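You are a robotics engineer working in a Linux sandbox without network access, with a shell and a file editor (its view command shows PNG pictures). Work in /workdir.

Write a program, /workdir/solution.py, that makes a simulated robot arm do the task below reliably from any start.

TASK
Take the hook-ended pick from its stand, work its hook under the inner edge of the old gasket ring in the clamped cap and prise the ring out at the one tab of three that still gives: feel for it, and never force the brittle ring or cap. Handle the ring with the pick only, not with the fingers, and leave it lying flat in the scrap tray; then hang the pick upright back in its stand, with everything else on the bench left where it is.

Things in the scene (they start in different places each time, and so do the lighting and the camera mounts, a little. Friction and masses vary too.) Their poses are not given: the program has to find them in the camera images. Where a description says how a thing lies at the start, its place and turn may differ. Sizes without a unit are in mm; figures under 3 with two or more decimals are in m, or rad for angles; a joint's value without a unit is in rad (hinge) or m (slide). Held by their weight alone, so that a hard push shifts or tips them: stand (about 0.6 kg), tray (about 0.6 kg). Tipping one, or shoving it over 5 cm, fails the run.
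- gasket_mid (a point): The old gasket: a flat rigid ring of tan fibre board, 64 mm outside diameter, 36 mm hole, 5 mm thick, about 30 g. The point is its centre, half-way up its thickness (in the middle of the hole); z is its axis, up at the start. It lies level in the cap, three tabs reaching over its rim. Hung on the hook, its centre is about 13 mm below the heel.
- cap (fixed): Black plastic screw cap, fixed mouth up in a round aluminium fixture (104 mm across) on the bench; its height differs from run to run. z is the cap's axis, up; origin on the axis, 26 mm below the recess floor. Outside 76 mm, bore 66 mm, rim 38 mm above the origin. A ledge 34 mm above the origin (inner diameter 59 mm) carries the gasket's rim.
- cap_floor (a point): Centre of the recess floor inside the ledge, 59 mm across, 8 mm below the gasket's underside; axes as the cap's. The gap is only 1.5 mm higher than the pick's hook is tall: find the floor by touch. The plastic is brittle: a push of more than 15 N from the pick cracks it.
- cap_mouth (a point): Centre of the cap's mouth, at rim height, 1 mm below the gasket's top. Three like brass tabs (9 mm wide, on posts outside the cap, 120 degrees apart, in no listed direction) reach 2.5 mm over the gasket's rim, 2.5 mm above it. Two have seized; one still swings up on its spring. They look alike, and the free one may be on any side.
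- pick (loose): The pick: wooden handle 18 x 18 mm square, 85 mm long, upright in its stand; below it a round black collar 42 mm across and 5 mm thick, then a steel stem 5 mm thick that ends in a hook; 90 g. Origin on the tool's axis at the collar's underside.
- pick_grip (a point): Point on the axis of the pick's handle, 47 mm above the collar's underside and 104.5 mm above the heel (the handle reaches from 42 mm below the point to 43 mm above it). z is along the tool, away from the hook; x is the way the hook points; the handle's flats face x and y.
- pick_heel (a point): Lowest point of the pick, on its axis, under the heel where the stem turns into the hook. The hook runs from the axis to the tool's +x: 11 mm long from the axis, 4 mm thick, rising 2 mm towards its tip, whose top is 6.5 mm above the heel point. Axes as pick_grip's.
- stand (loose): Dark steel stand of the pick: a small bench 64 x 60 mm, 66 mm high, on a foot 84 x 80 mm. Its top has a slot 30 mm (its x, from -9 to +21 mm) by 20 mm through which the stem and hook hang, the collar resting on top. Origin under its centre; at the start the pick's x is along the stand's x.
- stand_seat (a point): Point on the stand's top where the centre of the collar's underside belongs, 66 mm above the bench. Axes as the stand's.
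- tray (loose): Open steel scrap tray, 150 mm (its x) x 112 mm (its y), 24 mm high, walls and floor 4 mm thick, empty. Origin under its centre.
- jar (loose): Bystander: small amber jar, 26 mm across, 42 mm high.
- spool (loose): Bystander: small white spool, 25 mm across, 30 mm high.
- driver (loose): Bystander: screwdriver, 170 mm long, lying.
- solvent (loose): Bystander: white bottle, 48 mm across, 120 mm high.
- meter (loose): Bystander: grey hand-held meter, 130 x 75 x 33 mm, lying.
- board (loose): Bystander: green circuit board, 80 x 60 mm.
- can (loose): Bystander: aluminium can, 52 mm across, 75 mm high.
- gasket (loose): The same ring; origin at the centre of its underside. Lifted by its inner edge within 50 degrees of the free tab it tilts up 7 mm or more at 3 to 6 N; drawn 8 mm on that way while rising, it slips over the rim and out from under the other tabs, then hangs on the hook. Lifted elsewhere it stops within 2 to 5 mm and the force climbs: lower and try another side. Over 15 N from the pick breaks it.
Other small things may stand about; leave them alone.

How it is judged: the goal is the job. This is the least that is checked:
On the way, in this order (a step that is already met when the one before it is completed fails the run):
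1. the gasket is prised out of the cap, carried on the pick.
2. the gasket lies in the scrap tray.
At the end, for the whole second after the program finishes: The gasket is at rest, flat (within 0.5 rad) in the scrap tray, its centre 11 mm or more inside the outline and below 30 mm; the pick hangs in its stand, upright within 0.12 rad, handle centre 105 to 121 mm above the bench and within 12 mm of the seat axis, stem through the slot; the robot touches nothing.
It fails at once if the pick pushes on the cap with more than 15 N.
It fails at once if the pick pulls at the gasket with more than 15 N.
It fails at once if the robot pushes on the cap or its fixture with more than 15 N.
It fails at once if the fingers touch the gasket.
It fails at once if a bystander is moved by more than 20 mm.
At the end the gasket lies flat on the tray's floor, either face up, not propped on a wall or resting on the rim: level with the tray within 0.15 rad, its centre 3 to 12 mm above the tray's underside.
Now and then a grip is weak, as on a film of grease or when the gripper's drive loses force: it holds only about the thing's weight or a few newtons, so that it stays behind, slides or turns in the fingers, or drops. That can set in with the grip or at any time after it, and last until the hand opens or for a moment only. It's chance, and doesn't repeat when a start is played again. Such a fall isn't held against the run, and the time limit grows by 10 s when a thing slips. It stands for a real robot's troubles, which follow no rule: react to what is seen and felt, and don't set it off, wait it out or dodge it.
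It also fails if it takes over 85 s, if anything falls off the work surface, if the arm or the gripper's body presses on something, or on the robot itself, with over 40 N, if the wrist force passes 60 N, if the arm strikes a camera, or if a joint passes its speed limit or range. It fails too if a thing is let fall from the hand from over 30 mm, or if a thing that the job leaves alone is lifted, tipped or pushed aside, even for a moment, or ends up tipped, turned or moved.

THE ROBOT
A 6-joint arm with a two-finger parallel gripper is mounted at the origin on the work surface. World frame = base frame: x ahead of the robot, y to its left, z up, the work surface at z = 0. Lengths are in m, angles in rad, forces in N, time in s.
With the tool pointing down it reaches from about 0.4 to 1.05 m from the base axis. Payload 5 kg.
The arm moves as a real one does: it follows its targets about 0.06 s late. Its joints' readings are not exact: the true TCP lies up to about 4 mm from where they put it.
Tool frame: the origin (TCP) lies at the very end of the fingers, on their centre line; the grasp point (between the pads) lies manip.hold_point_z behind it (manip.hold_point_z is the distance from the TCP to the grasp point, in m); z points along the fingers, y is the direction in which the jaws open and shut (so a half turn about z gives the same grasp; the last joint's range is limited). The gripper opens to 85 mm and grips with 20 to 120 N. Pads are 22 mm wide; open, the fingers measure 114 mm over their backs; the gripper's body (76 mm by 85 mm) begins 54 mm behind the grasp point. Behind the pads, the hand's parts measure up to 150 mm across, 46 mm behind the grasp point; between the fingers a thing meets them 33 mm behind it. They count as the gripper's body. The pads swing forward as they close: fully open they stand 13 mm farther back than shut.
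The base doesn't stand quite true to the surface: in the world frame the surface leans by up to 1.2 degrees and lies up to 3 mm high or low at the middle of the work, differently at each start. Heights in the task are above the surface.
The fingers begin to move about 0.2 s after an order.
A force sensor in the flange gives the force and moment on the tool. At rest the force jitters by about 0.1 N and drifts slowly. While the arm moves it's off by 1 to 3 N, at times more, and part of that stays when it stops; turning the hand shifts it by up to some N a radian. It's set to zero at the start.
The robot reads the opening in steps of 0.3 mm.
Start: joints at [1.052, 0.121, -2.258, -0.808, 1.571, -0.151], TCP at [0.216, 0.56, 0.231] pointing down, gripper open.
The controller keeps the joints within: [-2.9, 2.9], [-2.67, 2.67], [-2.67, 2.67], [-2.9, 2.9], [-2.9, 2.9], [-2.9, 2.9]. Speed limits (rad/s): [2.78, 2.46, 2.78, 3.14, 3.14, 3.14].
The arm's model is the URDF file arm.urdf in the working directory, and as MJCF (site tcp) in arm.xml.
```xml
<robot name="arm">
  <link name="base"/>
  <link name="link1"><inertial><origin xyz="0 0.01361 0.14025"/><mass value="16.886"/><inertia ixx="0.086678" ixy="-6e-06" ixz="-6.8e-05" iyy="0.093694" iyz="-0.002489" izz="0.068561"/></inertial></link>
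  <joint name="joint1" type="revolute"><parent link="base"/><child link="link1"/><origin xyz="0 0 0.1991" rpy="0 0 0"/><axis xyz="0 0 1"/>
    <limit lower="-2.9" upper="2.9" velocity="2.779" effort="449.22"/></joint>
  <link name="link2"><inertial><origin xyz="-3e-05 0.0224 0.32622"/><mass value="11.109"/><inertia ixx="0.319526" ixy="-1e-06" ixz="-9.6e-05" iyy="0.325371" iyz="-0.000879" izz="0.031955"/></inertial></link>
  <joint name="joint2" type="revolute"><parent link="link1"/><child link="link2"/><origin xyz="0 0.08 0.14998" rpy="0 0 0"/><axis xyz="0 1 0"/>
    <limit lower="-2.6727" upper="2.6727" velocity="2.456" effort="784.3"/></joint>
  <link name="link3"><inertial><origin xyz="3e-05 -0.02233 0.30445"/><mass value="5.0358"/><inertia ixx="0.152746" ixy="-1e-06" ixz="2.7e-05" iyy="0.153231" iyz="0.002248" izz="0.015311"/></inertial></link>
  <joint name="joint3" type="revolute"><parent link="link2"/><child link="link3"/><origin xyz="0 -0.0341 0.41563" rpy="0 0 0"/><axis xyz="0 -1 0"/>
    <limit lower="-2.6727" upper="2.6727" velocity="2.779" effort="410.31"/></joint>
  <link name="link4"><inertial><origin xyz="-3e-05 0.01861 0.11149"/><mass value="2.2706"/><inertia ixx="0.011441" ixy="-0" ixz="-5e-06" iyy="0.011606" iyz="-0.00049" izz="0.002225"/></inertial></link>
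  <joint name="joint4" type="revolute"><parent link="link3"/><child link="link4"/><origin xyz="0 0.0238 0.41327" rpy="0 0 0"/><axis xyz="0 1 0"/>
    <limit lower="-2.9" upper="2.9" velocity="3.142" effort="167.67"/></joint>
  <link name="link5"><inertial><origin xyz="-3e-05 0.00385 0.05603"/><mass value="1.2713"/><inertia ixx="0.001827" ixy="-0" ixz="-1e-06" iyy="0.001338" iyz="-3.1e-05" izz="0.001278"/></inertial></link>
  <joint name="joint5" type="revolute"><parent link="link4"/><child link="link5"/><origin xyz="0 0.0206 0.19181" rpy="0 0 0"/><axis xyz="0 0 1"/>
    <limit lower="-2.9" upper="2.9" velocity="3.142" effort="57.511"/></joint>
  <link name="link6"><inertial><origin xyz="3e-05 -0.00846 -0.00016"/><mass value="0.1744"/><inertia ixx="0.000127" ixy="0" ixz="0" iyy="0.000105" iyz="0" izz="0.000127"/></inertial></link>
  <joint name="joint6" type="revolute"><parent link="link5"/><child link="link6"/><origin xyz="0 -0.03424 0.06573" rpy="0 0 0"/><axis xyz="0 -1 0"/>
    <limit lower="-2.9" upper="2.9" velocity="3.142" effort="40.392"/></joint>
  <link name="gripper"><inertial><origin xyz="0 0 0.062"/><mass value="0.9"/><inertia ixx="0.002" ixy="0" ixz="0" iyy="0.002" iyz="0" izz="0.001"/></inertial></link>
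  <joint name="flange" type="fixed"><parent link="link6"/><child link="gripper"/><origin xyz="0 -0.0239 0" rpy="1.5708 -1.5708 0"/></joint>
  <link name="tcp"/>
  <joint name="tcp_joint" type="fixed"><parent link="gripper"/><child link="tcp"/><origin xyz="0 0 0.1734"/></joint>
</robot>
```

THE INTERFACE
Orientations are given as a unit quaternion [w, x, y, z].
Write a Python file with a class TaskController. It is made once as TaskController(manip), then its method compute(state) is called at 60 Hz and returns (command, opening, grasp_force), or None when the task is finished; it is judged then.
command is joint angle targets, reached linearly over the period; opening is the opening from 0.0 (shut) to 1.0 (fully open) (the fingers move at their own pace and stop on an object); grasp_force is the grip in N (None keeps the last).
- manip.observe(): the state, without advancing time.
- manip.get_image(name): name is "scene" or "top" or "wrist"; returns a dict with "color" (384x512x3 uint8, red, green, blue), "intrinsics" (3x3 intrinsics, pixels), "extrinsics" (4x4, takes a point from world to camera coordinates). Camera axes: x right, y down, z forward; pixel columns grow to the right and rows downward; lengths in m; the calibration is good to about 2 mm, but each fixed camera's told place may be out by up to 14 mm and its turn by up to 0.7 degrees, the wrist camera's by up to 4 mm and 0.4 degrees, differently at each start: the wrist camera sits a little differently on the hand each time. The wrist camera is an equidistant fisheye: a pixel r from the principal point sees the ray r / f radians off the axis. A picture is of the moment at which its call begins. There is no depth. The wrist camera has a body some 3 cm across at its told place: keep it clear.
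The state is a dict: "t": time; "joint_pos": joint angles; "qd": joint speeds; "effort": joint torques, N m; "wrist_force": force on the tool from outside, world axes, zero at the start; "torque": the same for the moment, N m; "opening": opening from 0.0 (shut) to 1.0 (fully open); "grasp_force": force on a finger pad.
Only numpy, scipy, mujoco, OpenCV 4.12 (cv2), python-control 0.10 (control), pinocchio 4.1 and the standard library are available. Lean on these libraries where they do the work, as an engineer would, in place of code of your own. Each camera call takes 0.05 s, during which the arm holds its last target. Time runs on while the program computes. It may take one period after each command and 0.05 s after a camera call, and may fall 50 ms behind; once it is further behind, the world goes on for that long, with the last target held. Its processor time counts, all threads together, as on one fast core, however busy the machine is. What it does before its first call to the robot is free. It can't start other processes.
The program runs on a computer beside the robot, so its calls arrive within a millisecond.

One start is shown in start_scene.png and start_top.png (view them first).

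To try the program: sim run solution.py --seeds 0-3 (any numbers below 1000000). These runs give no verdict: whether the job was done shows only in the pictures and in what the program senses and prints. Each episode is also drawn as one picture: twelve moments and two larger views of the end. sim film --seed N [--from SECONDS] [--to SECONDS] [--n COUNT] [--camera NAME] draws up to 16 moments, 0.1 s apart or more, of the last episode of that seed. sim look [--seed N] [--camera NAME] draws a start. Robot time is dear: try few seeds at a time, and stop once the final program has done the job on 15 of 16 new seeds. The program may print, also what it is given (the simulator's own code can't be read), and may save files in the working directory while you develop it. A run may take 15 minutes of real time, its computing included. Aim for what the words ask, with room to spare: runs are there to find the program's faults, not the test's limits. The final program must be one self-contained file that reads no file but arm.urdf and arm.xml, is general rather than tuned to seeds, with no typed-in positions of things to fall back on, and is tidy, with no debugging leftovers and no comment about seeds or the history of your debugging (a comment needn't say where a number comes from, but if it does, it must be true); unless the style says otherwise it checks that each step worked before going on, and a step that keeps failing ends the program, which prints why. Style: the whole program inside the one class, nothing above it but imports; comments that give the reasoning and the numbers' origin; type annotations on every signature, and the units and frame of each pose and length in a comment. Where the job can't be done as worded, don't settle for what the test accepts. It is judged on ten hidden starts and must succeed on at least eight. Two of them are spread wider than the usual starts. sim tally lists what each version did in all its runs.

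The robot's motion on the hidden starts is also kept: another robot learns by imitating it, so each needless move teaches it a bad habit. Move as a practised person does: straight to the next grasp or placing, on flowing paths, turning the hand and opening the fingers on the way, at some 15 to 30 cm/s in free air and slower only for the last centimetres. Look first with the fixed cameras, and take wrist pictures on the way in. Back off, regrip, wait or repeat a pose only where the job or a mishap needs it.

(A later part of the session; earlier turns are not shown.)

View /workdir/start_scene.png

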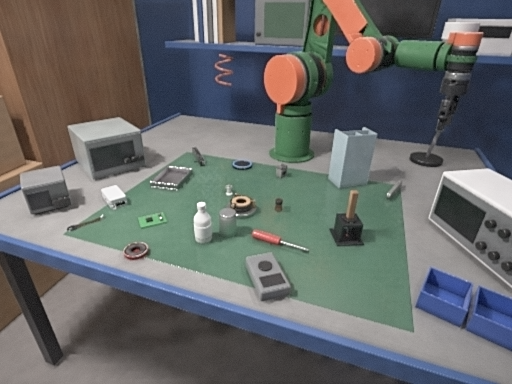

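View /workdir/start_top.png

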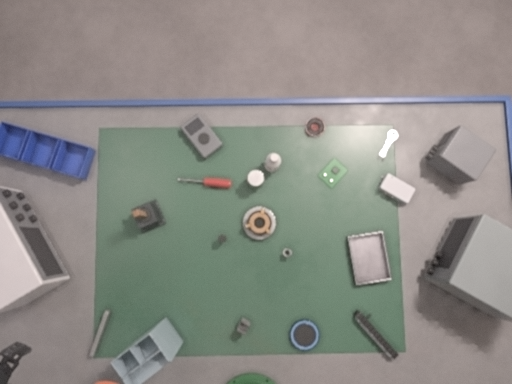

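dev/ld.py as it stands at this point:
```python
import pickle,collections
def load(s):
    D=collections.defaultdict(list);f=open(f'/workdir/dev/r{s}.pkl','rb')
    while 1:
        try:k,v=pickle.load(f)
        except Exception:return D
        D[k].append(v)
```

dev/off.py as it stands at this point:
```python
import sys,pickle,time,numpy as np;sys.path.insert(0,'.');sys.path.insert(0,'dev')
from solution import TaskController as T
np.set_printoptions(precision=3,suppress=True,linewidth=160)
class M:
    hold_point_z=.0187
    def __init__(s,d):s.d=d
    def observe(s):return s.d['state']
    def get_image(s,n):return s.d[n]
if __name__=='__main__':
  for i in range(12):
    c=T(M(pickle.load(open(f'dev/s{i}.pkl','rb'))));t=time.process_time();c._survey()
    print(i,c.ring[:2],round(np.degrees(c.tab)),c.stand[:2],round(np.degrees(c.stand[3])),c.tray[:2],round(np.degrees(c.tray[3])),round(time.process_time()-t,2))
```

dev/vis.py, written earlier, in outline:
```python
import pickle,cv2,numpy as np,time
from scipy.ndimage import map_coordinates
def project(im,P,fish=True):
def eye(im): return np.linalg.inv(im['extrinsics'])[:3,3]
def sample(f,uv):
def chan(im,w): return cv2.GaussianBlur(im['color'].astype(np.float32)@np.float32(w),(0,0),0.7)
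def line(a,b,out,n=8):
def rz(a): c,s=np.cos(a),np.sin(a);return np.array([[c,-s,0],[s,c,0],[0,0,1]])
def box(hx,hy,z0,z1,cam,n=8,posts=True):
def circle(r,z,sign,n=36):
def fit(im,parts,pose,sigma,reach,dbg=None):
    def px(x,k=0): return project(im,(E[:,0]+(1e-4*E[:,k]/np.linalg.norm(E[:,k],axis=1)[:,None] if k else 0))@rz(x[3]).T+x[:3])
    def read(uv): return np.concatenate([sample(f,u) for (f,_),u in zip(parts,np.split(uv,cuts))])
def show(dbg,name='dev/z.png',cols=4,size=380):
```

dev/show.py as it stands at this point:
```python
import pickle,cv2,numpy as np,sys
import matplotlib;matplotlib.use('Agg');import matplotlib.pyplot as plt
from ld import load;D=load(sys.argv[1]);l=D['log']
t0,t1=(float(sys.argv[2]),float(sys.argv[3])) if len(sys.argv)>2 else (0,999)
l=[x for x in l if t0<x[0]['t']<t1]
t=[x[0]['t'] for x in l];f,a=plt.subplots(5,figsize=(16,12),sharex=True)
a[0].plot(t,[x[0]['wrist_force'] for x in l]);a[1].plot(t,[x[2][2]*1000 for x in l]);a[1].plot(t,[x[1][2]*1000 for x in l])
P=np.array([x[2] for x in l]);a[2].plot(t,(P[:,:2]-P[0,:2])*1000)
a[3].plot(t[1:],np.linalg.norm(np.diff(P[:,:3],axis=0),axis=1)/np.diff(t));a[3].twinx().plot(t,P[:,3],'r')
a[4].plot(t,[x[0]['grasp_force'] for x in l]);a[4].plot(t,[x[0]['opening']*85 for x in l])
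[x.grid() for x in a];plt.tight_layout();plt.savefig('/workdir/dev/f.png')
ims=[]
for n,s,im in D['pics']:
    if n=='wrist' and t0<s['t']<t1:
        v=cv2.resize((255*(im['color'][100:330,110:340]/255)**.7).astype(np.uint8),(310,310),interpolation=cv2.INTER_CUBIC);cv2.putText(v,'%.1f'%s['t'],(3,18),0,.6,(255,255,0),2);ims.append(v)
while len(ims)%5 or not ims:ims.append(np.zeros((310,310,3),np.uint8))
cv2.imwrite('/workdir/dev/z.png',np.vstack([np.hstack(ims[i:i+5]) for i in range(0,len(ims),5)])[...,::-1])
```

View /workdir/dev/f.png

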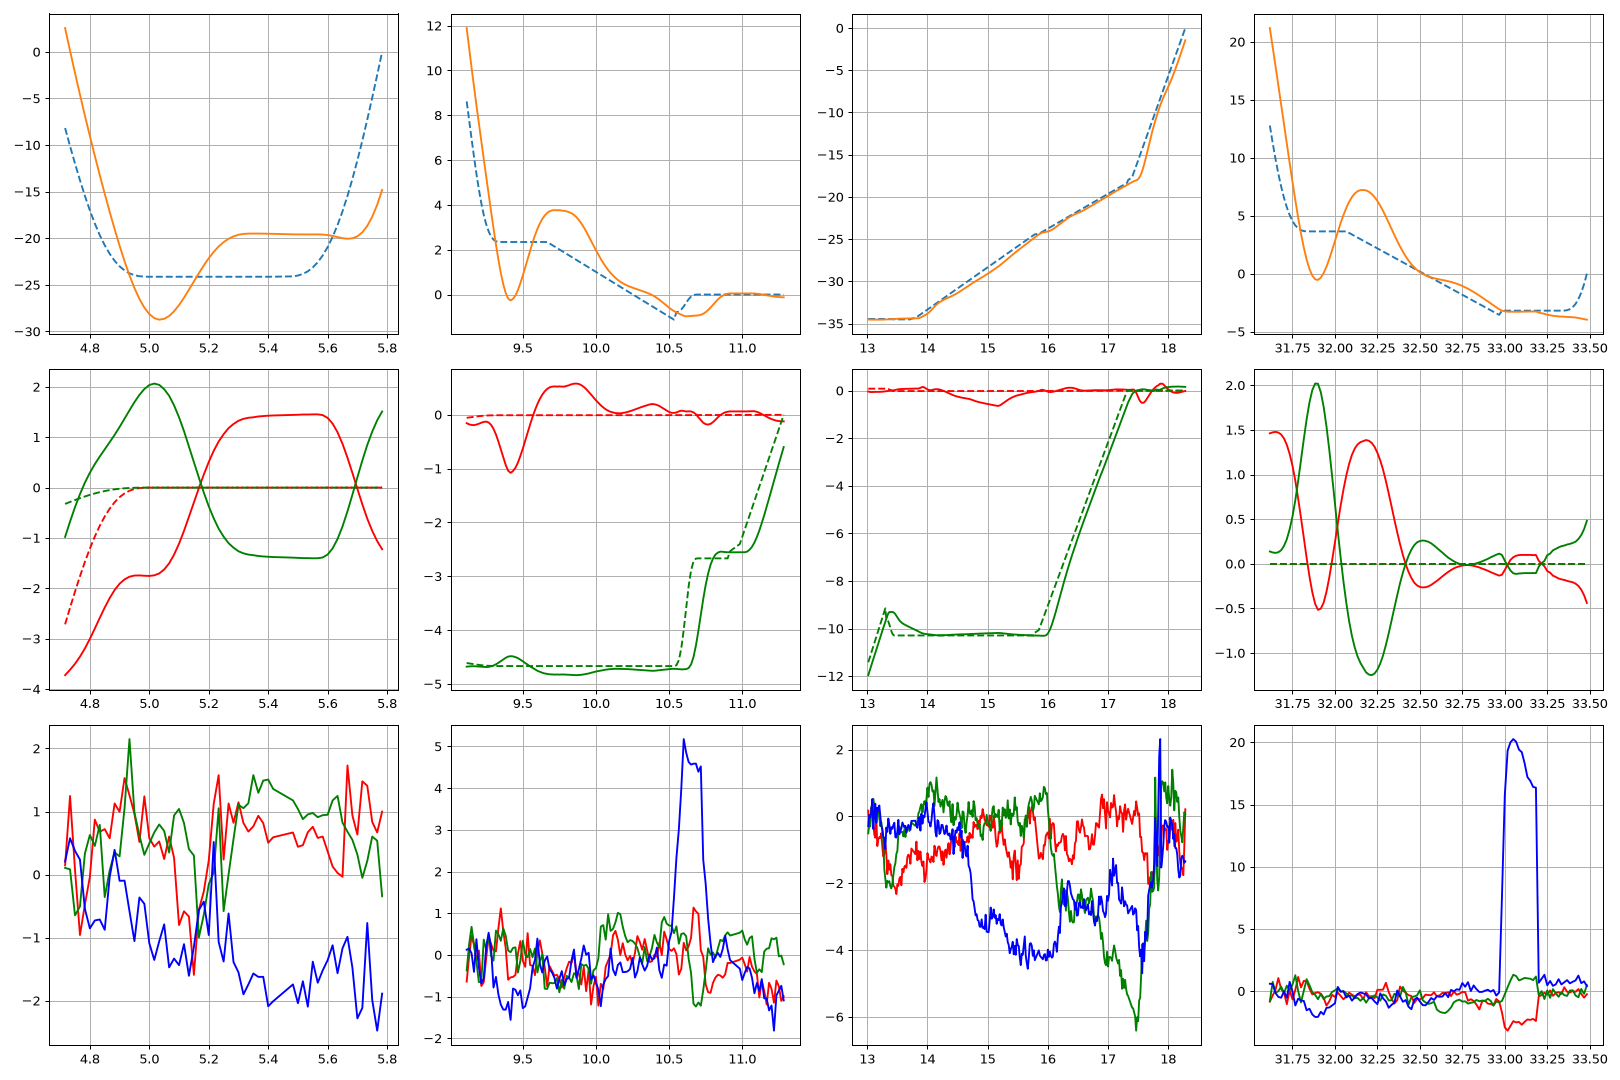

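```bash
cd /workdir; cat > dev/id.py <<'E'
import sys,numpy as np,pickle;sys.path.insert(0,'dev')
import matplotlib;matplotlib.use('Agg');import matplotlib.pyplot as plt
from ld import load
from off import *
l=load(sys.argv[1])['log'];c=T(M(pickle.load(open('dev/s0.pkl','rb'))))
t=np.array([x[0]['t'] for x in l]);Q=np.array([x[0]['joint_pos'] for x in l]);C=np.array([c._solve(x[1]).copy() for x in l]);E=np.array([x[0]['effort'] for x in l])
# command issued at state time t (+camera time), reached one period later
tc=np.r_[t[1:],t[-1]+1/60];tt=np.c_[tc-1/60,tc].ravel();CC=np.stack([np.r_[C[:1],C[:-1]],C],1).reshape(-1,6)
f,a=plt.subplots(6,figsize=(18,13),sharex=True);k=(t>float(sys.argv[2]))&(t<float(sys.argv[3]))
for j in range(4):
    cj=np.interp(t-.06,tt,CC[:,j]);a[j].plot(t[k],(Q[:,j]-cj)[k]*1e3);b=a[j].twinx();b.plot(t[k],np.gradient(cj,t)[k],'r');b.plot(t[k],np.gradient(Q[:,j],t)[k],'g');a[j].grid()
a[4].plot(t[k],E[k,1]);a[5].plot(t[k],E[k,2])
plt.tight_layout();plt.savefig('dev/f.png',dpi=90)
E
python dev/id.py 0 3 11.5
```

View /workdir/dev/f.png

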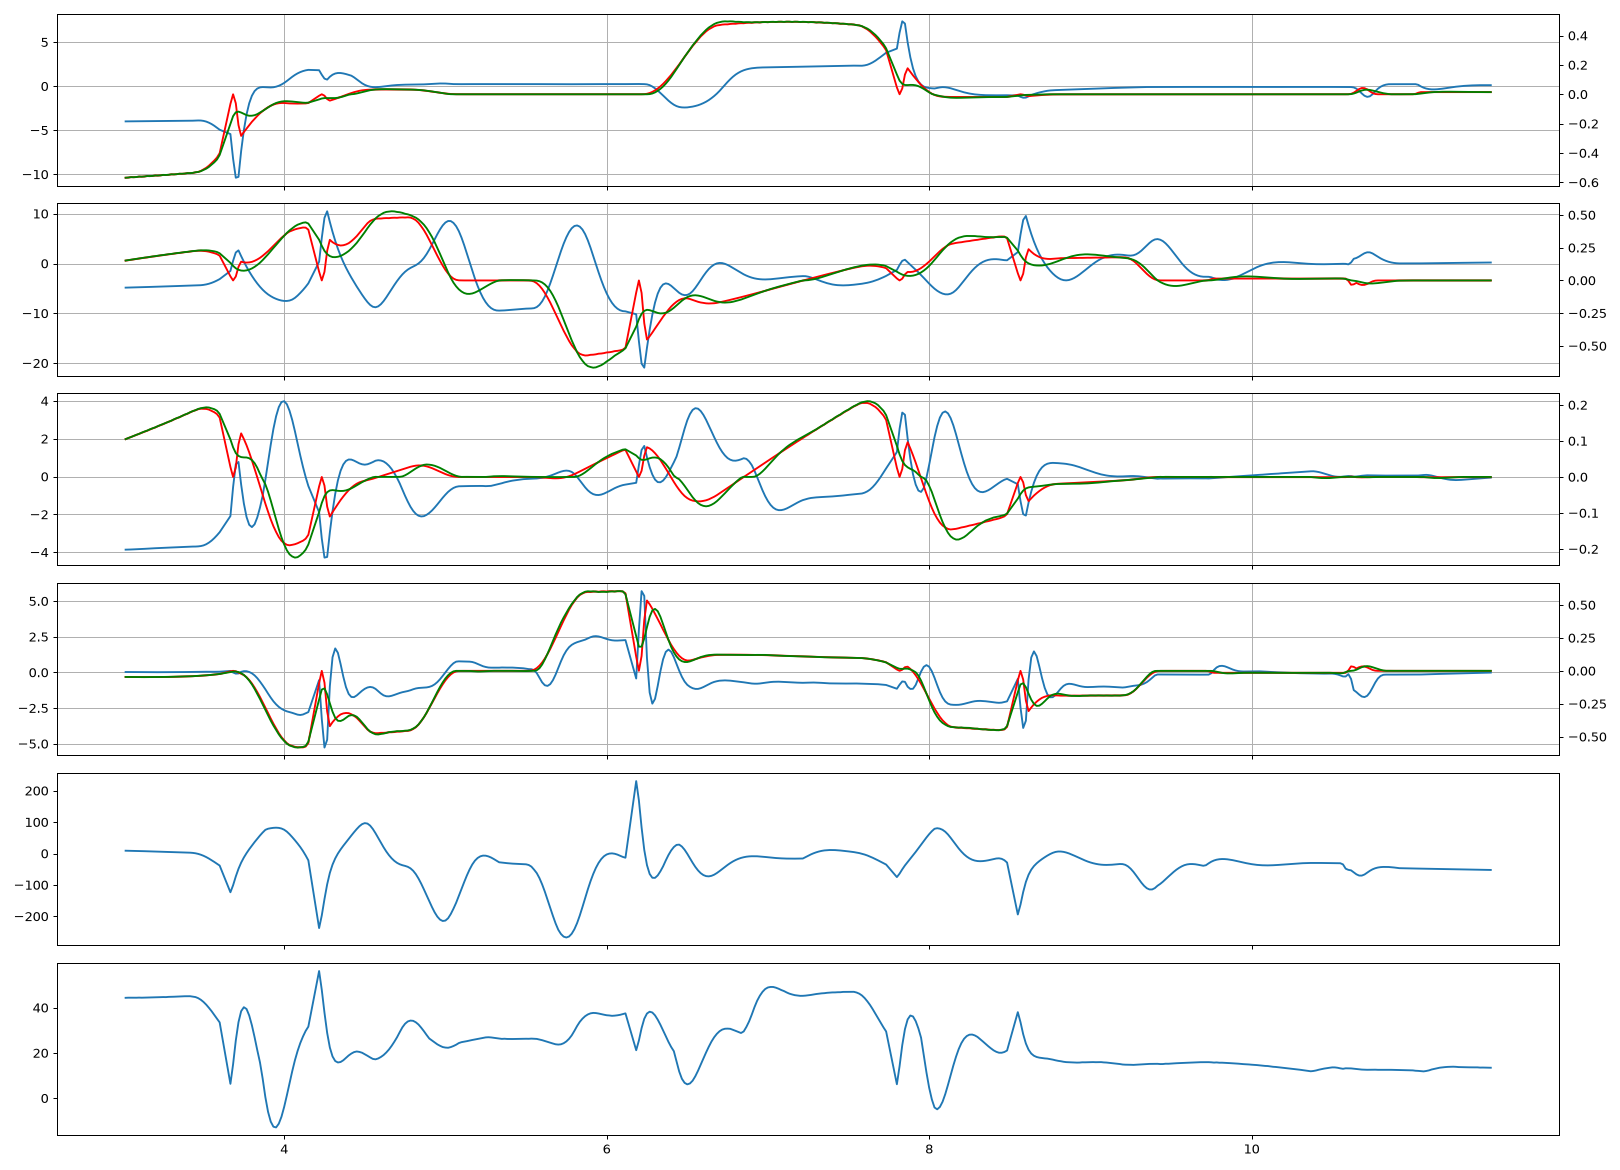

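```bash
cd /workdir; cat > dev/id2.py <<'E'
import sys,numpy as np,pickle,mujoco;sys.path.insert(0,'dev')
import matplotlib;matplotlib.use('Agg');import matplotlib.pyplot as plt
from ld import load
from off import *
l=load(sys.argv[1])['log'];c=T(M(pickle.load(open('dev/s0.pkl','rb'))))
t=np.array([x[0]['t'] for x in l]);Q=np.array([x[0]['joint_pos'] for x in l]);V=np.array([x[0]['qd'] for x in l]);C=np.array([c._solve(x[1]).copy() for x in l]);E=np.array([x[0]['effort'] for x in l])
tc=np.r_[t[1:],t[-1]+1/60];tt=np.c_[tc-1/60+1e-6,tc].ravel();CC=np.stack([np.r_[C[:1],C[:-1]],C],1).reshape(-1,6)
G=[]
for q in Q:
    c.data.qpos[:]=q;c.data.qvel[:]=0;mujoco.mj_forward(c.model,c.data);G.append(c.data.qfrc_bias.copy())
G=np.array(G);f,a=plt.subplots(6,figsize=(18,13),sharex=True)
for j in range(4):
    best=None
    for d in np.arange(0,.07,.004):
        cj=np.interp(t-d,tt,CC[:,j]);vj=(np.interp(t-d+.004,tt,CC[:,j])-np.interp(t-d-.004,tt,CC[:,j]))/.008;e=cj-Q[:,j]
        A=np.c_[e,vj,V[:,j],np.cumsum(e*np.gradient(t)),np.ones(len(t)),t];y=E[:,j]-G[:,j]
        p=np.linalg.lstsq(A,y,rcond=None)[0];r=y-A@p
        if best is None or r.std()<best[0]:best=(r.std(),d,p,y.std(),y-A[:,:3]@p[:3])
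    print(j,best[:4]);a[j].plot(t,best[4])
a[4].plot(t,V[:,1]);a[5].plot(t,np.interp(t-.06,tt,CC[:,1])-Q[:,1]);[x.grid() for x in a]
plt.tight_layout();plt.savefig('dev/f.png',dpi=90)
E
python dev/id2.py 0
```

View /workdir/dev/f.png

```text
0 (np.float64(5.255415832030583), np.float64(0.032), array([3657.617,  253.791, -319.329, -110.152,   -3.709,    0.016]), np.float64(10.137862522285825))
1 (np.float64(15.035352274068037), np.float64(0.032), array([9513.974,  438.122, -601.759,  372.125,  -28.124,    0.5  ]), np.float64(45.62451905167232))
2 (np.float64(6.460039022482075), np.float64(0.048), array([4176.372,  257.407, -255.417, 1105.524,   -4.864,    0.   ]), np.float64(11.096379545723792))
3 (np.float64(1.153191823075476), np.float64(0.008), array([1680.952,  -10.855,  -62.348,   -8.687,   -0.365,   -0.008]), np.float64(2.5590527243723864))
```

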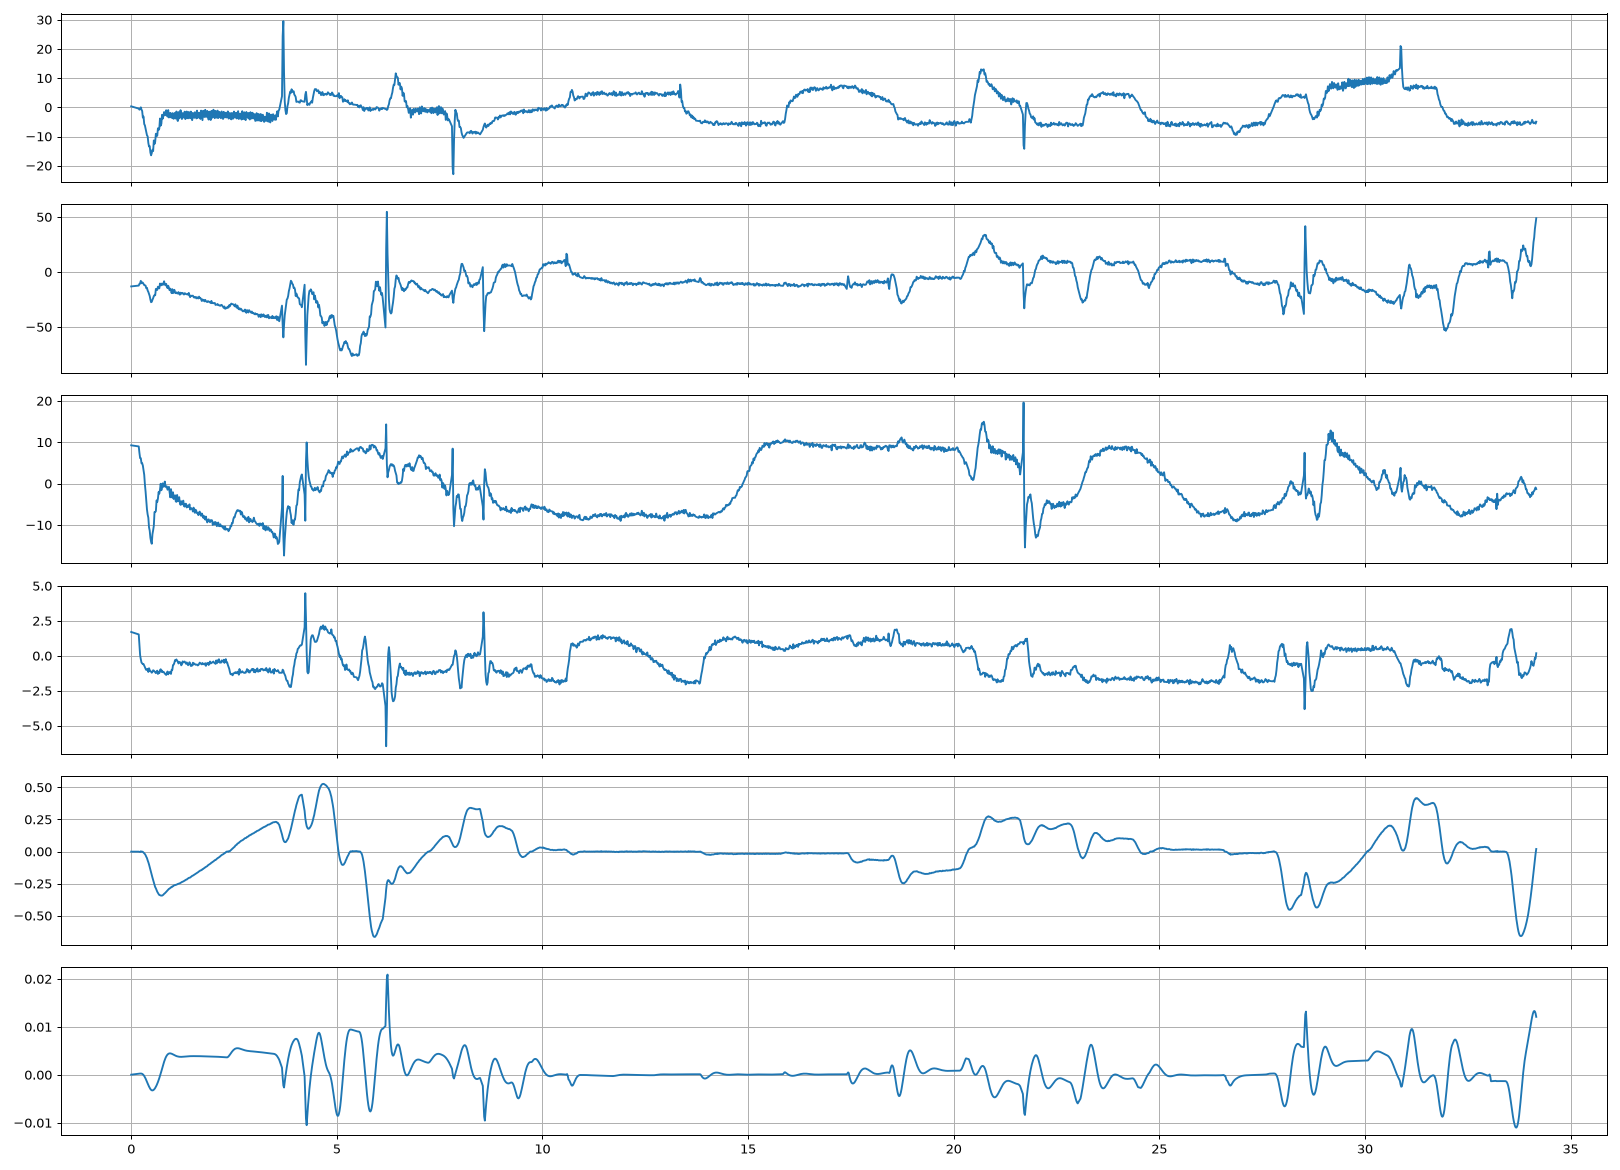

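```bash
cd /workdir; cat > dev/id3.py <<'E'
exec(open('dev/id2.py').read().split('G=[]')[0])
from scipy import signal,optimize
import control as ct
ts=np.arange(0,t[-1],1/240)
for j in range(6):
    u=np.interp(ts,tt,CC[:,j])-CC[0,j];k=((t<5.2)|(t>7))&(t<32.9)
    def sim(p,u=u,ts=ts):
        a2,a1,a0,b2,d=p;n,dn,_=signal.cont2discrete(([b2,a1,a0],[1,a2,a1,a0]),1/240,'bilinear')
        return np.interp(ts-d,ts,signal.lfilter(n[0],dn,u))
    r=optimize.least_squares(lambda p:(np.interp(t,ts,sim(p))+CC[0,j]-Q[:,j])[k]*1e3,[15,200,800,5,.01],x_scale=[1,10,100,1,.01],loss='soft_l1',f_scale=.2)
    a2,a1,a0,b2,d=r.x;print(j,r.x,r.fun.std(),np.roots([1,a2,a1,a0]))
    if j==1:
        for ramp in(.3,.5,.6,.7,.8,1.):
            x=np.arange(0,6,1/240);w=lambda z:np.clip(z/ramp,0,1);v=.12*((1-np.cos(np.pi*w(x)))/2-(1-np.cos(np.pi*w(x-3)))/2);uu=np.cumsum(v)/240
            y=sim(r.x,uu,x);print('  ramp',ramp,(y-uu[-1])[x>3+ramp].max()*1e3,(y-uu[-1])[x>3+ramp].min()*1e3)
E
python dev/id3.py 0
```

```text
0 [ 18.435 318.668 316.095  18.28    0.055] 0.9721049930674185 [-8.691+14.995j -8.691-14.995j -1.052 +0.j   ]
1 [  26.635  258.237 2135.422   18.743    0.055] 1.5480194069065587 [-18.955+0.j     -3.84 +9.895j  -3.84 -9.895j]
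  ramp 0.3 2.9487181801390316 -1.2332927218982048
  ramp 0.5 1.2889984327654758 -0.7939769557293586
  ramp 0.6 0.6818770810235186 -0.5872873068726858
  ramp 0.7 0.35011230891879297 -0.4194358963496292
  ramp 0.8 0.20456425748238694 -0.30050351461741176
  ramp 1.0 0.12024185528392017 -0.18117830162928117
2 [ 18.977 339.342 175.396  15.42    0.051] 1.02453910068598 [-9.222+15.636j -9.222-15.636j -0.532 +0.j   ]
3 [  39.488 1186.46    -2.147    5.577    0.026] 0.5682464936770738 [-19.745+28.225j -19.745-28.225j   0.002 +0.j   ]
4 [ 21.874 192.844 250.585   0.72   -0.202] 0.09470573899298312 [-10.16 +7.619j -10.16 -7.619j  -1.554+0.j   ]
5 [  48.752 1914.244  130.364   49.757    0.058] 0.5661573915902925 [-24.342+36.31j -24.342-36.31j  -0.068 +0.j  ]
```

```bash
cd /workdir; cat > dev/v3.py <<'E'
import sys;sys.path.insert(0,'dev')
from off import *
from ld import load
from vis import show
import cv2
np.set_printoptions(precision=1)
c=T(M(pickle.load(open('dev/s0.pkl','rb'))));c._survey();D=load(0);dbg=[]
for n,s,im in D['pics'][2:]:
    im=dict(im,fisheye=True);im['extrinsics']=im['extrinsics'].copy();im['extrinsics'][:3,3]+=c.mount_error
    if 5<s['t']<32:
        h=dict(im,extrinsics=c.hand_to_camera@np.diag([1,-1,-1,1]));g=np.array([0,0,-.051,0,0,0.])
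        for r in(0,0):
            e=c._box((.009,.009),.005,.09,(c._eye(h)-g[:3])@c._axes(g),10)
            g,q=c._fit(h,[(c.TAN,e)],g,[.005,.002,.01,.01,.005,.02],r)
        print(round(s['t'],1),g*1000,round(q,2));dbg.append(c.last_fit)
    if 21<s['t']<29:
        c.tray=np.array([.613,.209,0,.107,0,0]);np.set_printoptions(precision=4);c._see_tray(im);dbg.append(c.last_fit);np.set_printoptions(precision=1)
show(dbg[:4]+dbg[8:20])
E
python dev/v3.py
```

View /workdir/dev/z.png

```text
pads [-0.  0. -0.] 0.836744091357369
5.4 [ -3.3   1.3 -56.3   3.    0.1  -7.9] 0.79
6.1 [ -2.4   0.7 -54.2   4.6  -0.2   3.2] 0.78
7.7 [ -4.1   1.8 -58.5  -0.3  -0.1 -24.5] 0.72
8.5 [ -4.3   2.  -59.2  -2.8  -1.1 -29. ] 0.72
10.9 [ -4.4   2.1 -59.2  -1.9   0.2 -27.9] 0.74
13.7 [ -3.9   1.7 -58.   -0.9  -1.4 -21. ] 0.72
15.8 [ -4.    1.6 -58.3  -1.1  -1.5 -22.1] 0.73
17.3 [ -4.3   1.6 -58.   -3.2  -2.2 -15.5] 0.74
20.3 [ -4.2   2.  -58.8  -0.1   0.6 -26.8] 0.73
21.6 [ -4.4   2.  -59.4  -2.5  -1.2 -29.8] 0.72
tray [0.613 0.209 0.    0.107] [ 0.6127  0.2086  0.002   0.1068  0.     -0.0001] 0.9509454098585236
23.0 [ -4.6   2.3 -60.1  -2.8  -1.  -32.7] 0.72
tray [0.613 0.209 0.    0.107] [ 0.6128  0.2086 -0.0003  0.1102  0.0004  0.0003] 0.8634093190963931
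24.5 [ -4.7   2.3 -60.1  -1.3   0.3 -34.5] 0.72
tray [0.613 0.209 0.    0.107] [ 0.6129  0.2083 -0.0008  0.1098  0.0013  0.0006] 0.7743548269670196
26.5 [ -4.7   2.3 -60.2  -2.3   0.6 -35.3] 0.72
tray [0.613 0.209 0.    0.107] [ 0.6131  0.2084 -0.0006  0.1114  0.0013  0.0007] 0.7649083353816507
27.7 [ -4.6   2.3 -59.9  -2.6  -0.3 -32.4] 0.74
tray [0.613 0.209 0.    0.107] [ 0.6129  0.2087 -0.001   0.1093  0.0011  0.0008] 0.8715370768451359
28.4 [ -4.5   2.2 -59.7  -2.4   0.7 -32.7] 0.74
tray [0.613 0.209 0.    0.107] [ 0.6129  0.2088  0.0003  0.1102  0.0003 -0.0002] 0.8417379856197394
30.8 [ -2.8   1.  -55.1   5.    0.9  -1.7] 0.78
```

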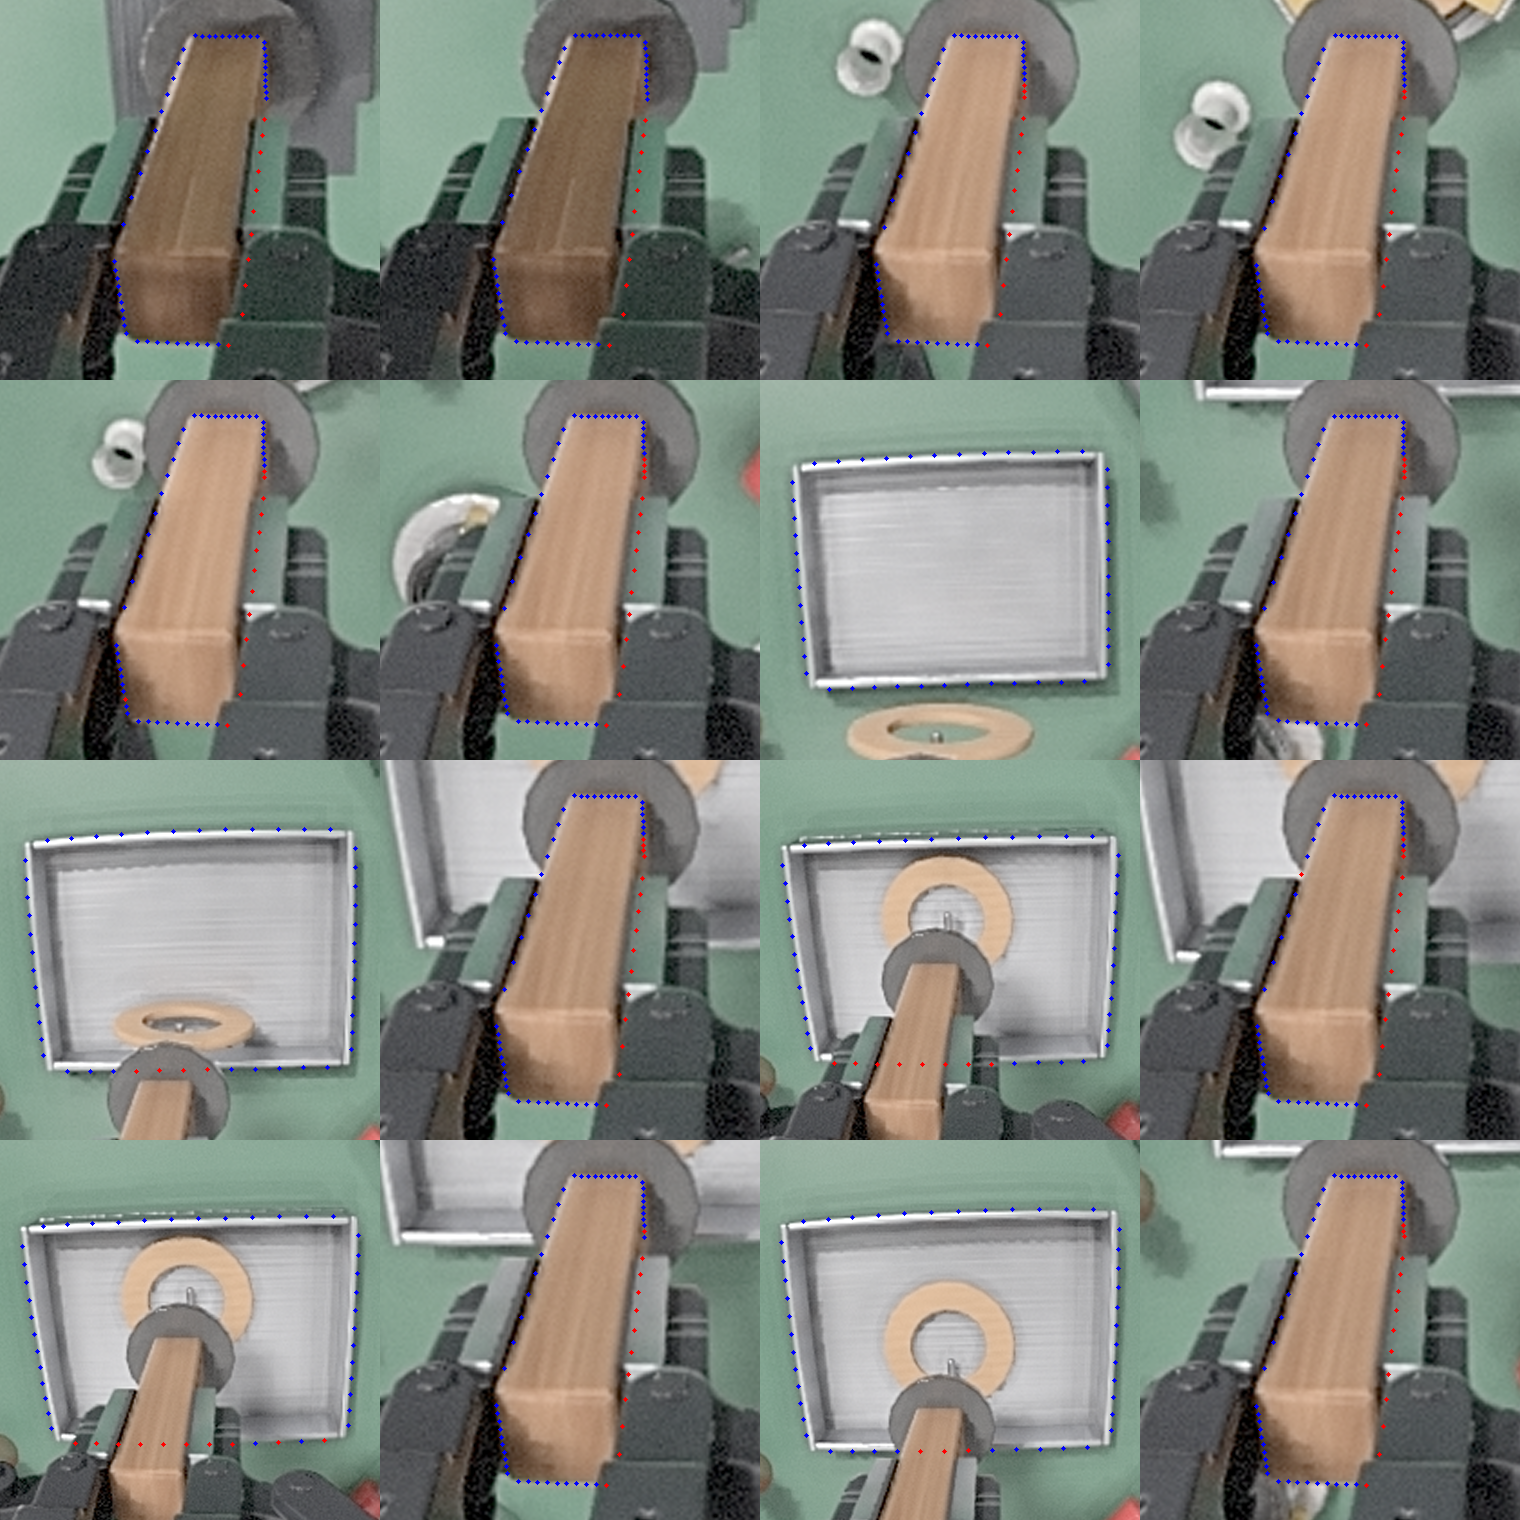

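```bash
cd /workdir; cat > dev/lay.py <<'E'
import mujoco,numpy as np
def model(mf,mh):
    seg=''.join(f'<geom type="box" size=".007 .0042 .0025" pos="{.025*np.cos(a)} {.025*np.sin(a)} 0" euler="0 0 {a}" mass="{.03/24}" friction=".01"/>' for a in np.arange(24)*np.pi/12+.1)
    return mujoco.MjModel.from_xml_string(f'''<mujoco><compiler angle="radian"/><option timestep=".001" cone="elliptic" impratio="10"/><default><geom solref=".005 1"/></default><worldbody>
<geom type="plane" size="1 1 1" friction="{mf}"/>
<body><joint type="slide" axis="1 0 0" armature="10" damping="1000"/><joint type="slide" axis="0 0 1" armature="10" damping="1000"/><joint axis="0 1 0" armature="10" damping="1000"/>
<geom type="capsule" size=".0025" fromto="0 0 .0025 0 0 .06" friction="{mh}"/><geom type="capsule" size=".002" fromto="0 0 .0025 .009 0 .0045" friction="{mh}"/></body>
<body pos=".006 0 .047" euler="0 1.5708 0"><freejoint/>{seg}</body></worldbody>
<actuator><position joint="" kp="1"/></actuator></mujoco>'''.replace('<actuator><position joint="" kp="1"/></actuator>',''))
def prof(t,c,r):
    f=lambda t:(lambda u:r*(u-np.sin(np.pi*u)/np.pi)/2+max(t-r,0))(np.clip(t/r,0,1))
    return (f(t)-f(t-c))/c
def run(mf,mh,err,moves,T):
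    m=model(mf,mh);d=mujoco.MjData(m);d.qpos[1]=.06;off=None;vmax=0
    for i in range(int(T*1000)):
        t=i/1000-.7;g=np.array([0,.06+err*min(1,i/500),0])
        for t0,c,r,st in moves:g=g+np.array(st)*prof(t-t0,c,r)
        d.qfrc_applied[:3]=3e4*(g-d.qpos[:3]);mujoco.mj_step(m,d)
        if t>0:vmax=max(vmax,-d.qvel[5])
    R=d.xmat[2].reshape(3,3)
    return '%4.0f,%3.0f v%.2f%s'%(d.qpos[3]*1e3,d.qpos[5]*1e3,vmax,' ' if abs(R[2,2])>.99 and d.qpos[5]<.005 else 'X')
if __name__=='__main__':
  for name,tilt in(('none',0),('25',.44),('35',.6)):
    mv=[(-.6,.3,.3,[0,-.013,0]),(0,1.2,.5,[.07,-.012,0]),(.7,.6,.5,[0,-.029,0]),(.9,.6,.5,[0,0,tilt]),(1.6,.4,.4,[-.018,0,0]),(2.2,.8,.7,[0,.1,0])]
    print(name)
    for mf,mh in((.3,.3),(.6,.6),(1,1),(.3,.6),(.6,.3),(.5,1)):
        print(mf,mh,[run(mf,mh,e,mv,5) for e in(-.003,0,.003)])
E
python dev/lay.py
```

```text
none
0.3 0.3 ['  28,  2 v0.57 ', '  57,  2 v0.53 ', '  78,  2 v0.54 ']
0.6 0.6 ['  32,  2 v0.59 ', '  57,  2 v0.43 ', '  78,  2 v0.56 ']
1 1 ['  36,  2 v0.63 ', '  58,  2 v0.43 ', '  78,  2 v0.59 ']
0.3 0.6 ['  29,  2 v0.58 ', '  56,  2 v0.46 ', '  78,  2 v0.56 ']
0.6 0.3 ['  49,  2 v0.29 ', '  59,  2 v0.56 ', '  77,  2 v0.54 ']
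0.5 1 ['  30,  2 v0.63 ', '  55,  2 v0.42 ', '  78,  2 v0.57 ']
25
0.3 0.3 ['  27,  2 v0.57 ', '  43,  2 v0.56 ', '  78,  2 v0.54 ']
0.6 0.6 ['  34,  2 v0.59 ', '  45,  2 v0.44 ', '  78,  2 v0.56 ']
1 1 ['  37,  2 v0.63 ', '  58,  2 v0.43 ', '  78,  2 v0.59 ']
0.3 0.6 ['  29,  2 v0.58 ', '  39,  2 v0.46 ', '  78,  2 v0.56 ']
0.6 0.3 ['  59,  2 v0.21 ', '  58,  2 v0.54 ', '  77,  2 v0.54 ']
0.5 1 ['  31,  2 v0.63 ', '  39,  2 v0.43 ', '  78,  2 v0.57 ']
35
0.3 0.3 ['  25,  2 v0.57 ', '  41,  2 v0.56 ', '  78,  2 v0.54 ']
0.6 0.6 ['  27,  2 v0.59 ', '  43,  2 v0.43 ', '  78,  2 v0.56 ']
1 1 ['  25,  2 v0.63 ', '  55,  2 v0.43 ', '  78,  2 v0.59 ']
0.3 0.6 ['  26,  2 v0.58 ', '  40,  2 v0.46 ', '  78,  2 v0.56 ']
0.6 0.3 ['  60,  2 v0.18 ', '  58,  2 v0.53 ', '  77,  2 v0.54 ']
0.5 1 ['  25,  2 v0.63 ', '  40,  2 v0.43 ', '  78,  2 v0.57 ']
```

```bash
cd /workdir; cat > dev/lay2.py <<'E'
from lay import *
import matplotlib;matplotlib.use('Agg');import matplotlib.pyplot as plt
def trace(ax,mf,mh,err,moves,T):
    m=model(mf,mh);d=mujoco.MjData(m);d.qpos[1]=.06
    for i in range(int(T*1000)):
        t=i/1000-.7;g=np.array([0,.06+err*min(1,i/500),0])
        for t0,c,r,st in moves:g=g+np.array(st)*prof(t-t0,c,r)
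        d.qfrc_applied[:3]=3e4*(g-d.qpos[:3]);mujoco.mj_step(m,d)
        if i%130==0 and t>-.1:
            R=d.xmat[2].reshape(3,3);col=plt.cm.jet(t/T*1.3)
            for s in(1,-1):
                P=np.array([[.018*s,0,.0025],[.032*s,0,.0025],[.032*s,0,-.0025],[.018*s,0,-.0025],[.018*s,0,.0025]])@R.T+d.xpos[2];ax.plot(P[:,0],P[:,2],c=col,lw=.7)
            P=np.array([[0,0,.015],[0,0,.0025],[.009,0,.0045]])@d.xmat[1].reshape(3,3).T+d.xpos[1];ax.plot(P[:,0],P[:,2],c=col,lw=3)
    ax.set_aspect(1);ax.grid()
if __name__=='__main__':
  f,a=plt.subplots(2,2,figsize=(16,11));mv=[(-.6,.3,.3,[0,-.013,0]),(0,1.2,.5,[.07,-.012,0]),(.7,.6,.5,[0,-.029,0]),(1.6,.4,.4,[-.018,0,0])]
  for ax,(mu,e) in zip(a.flat,((.6,0),(.6,-.003),(.6,.003),(.3,0))):trace(ax,mu,mu,e,mv,3.3)
  plt.tight_layout();plt.savefig('dev/f.png',dpi=90)
E
python dev/lay2.py
```

View /workdir/dev/f.png

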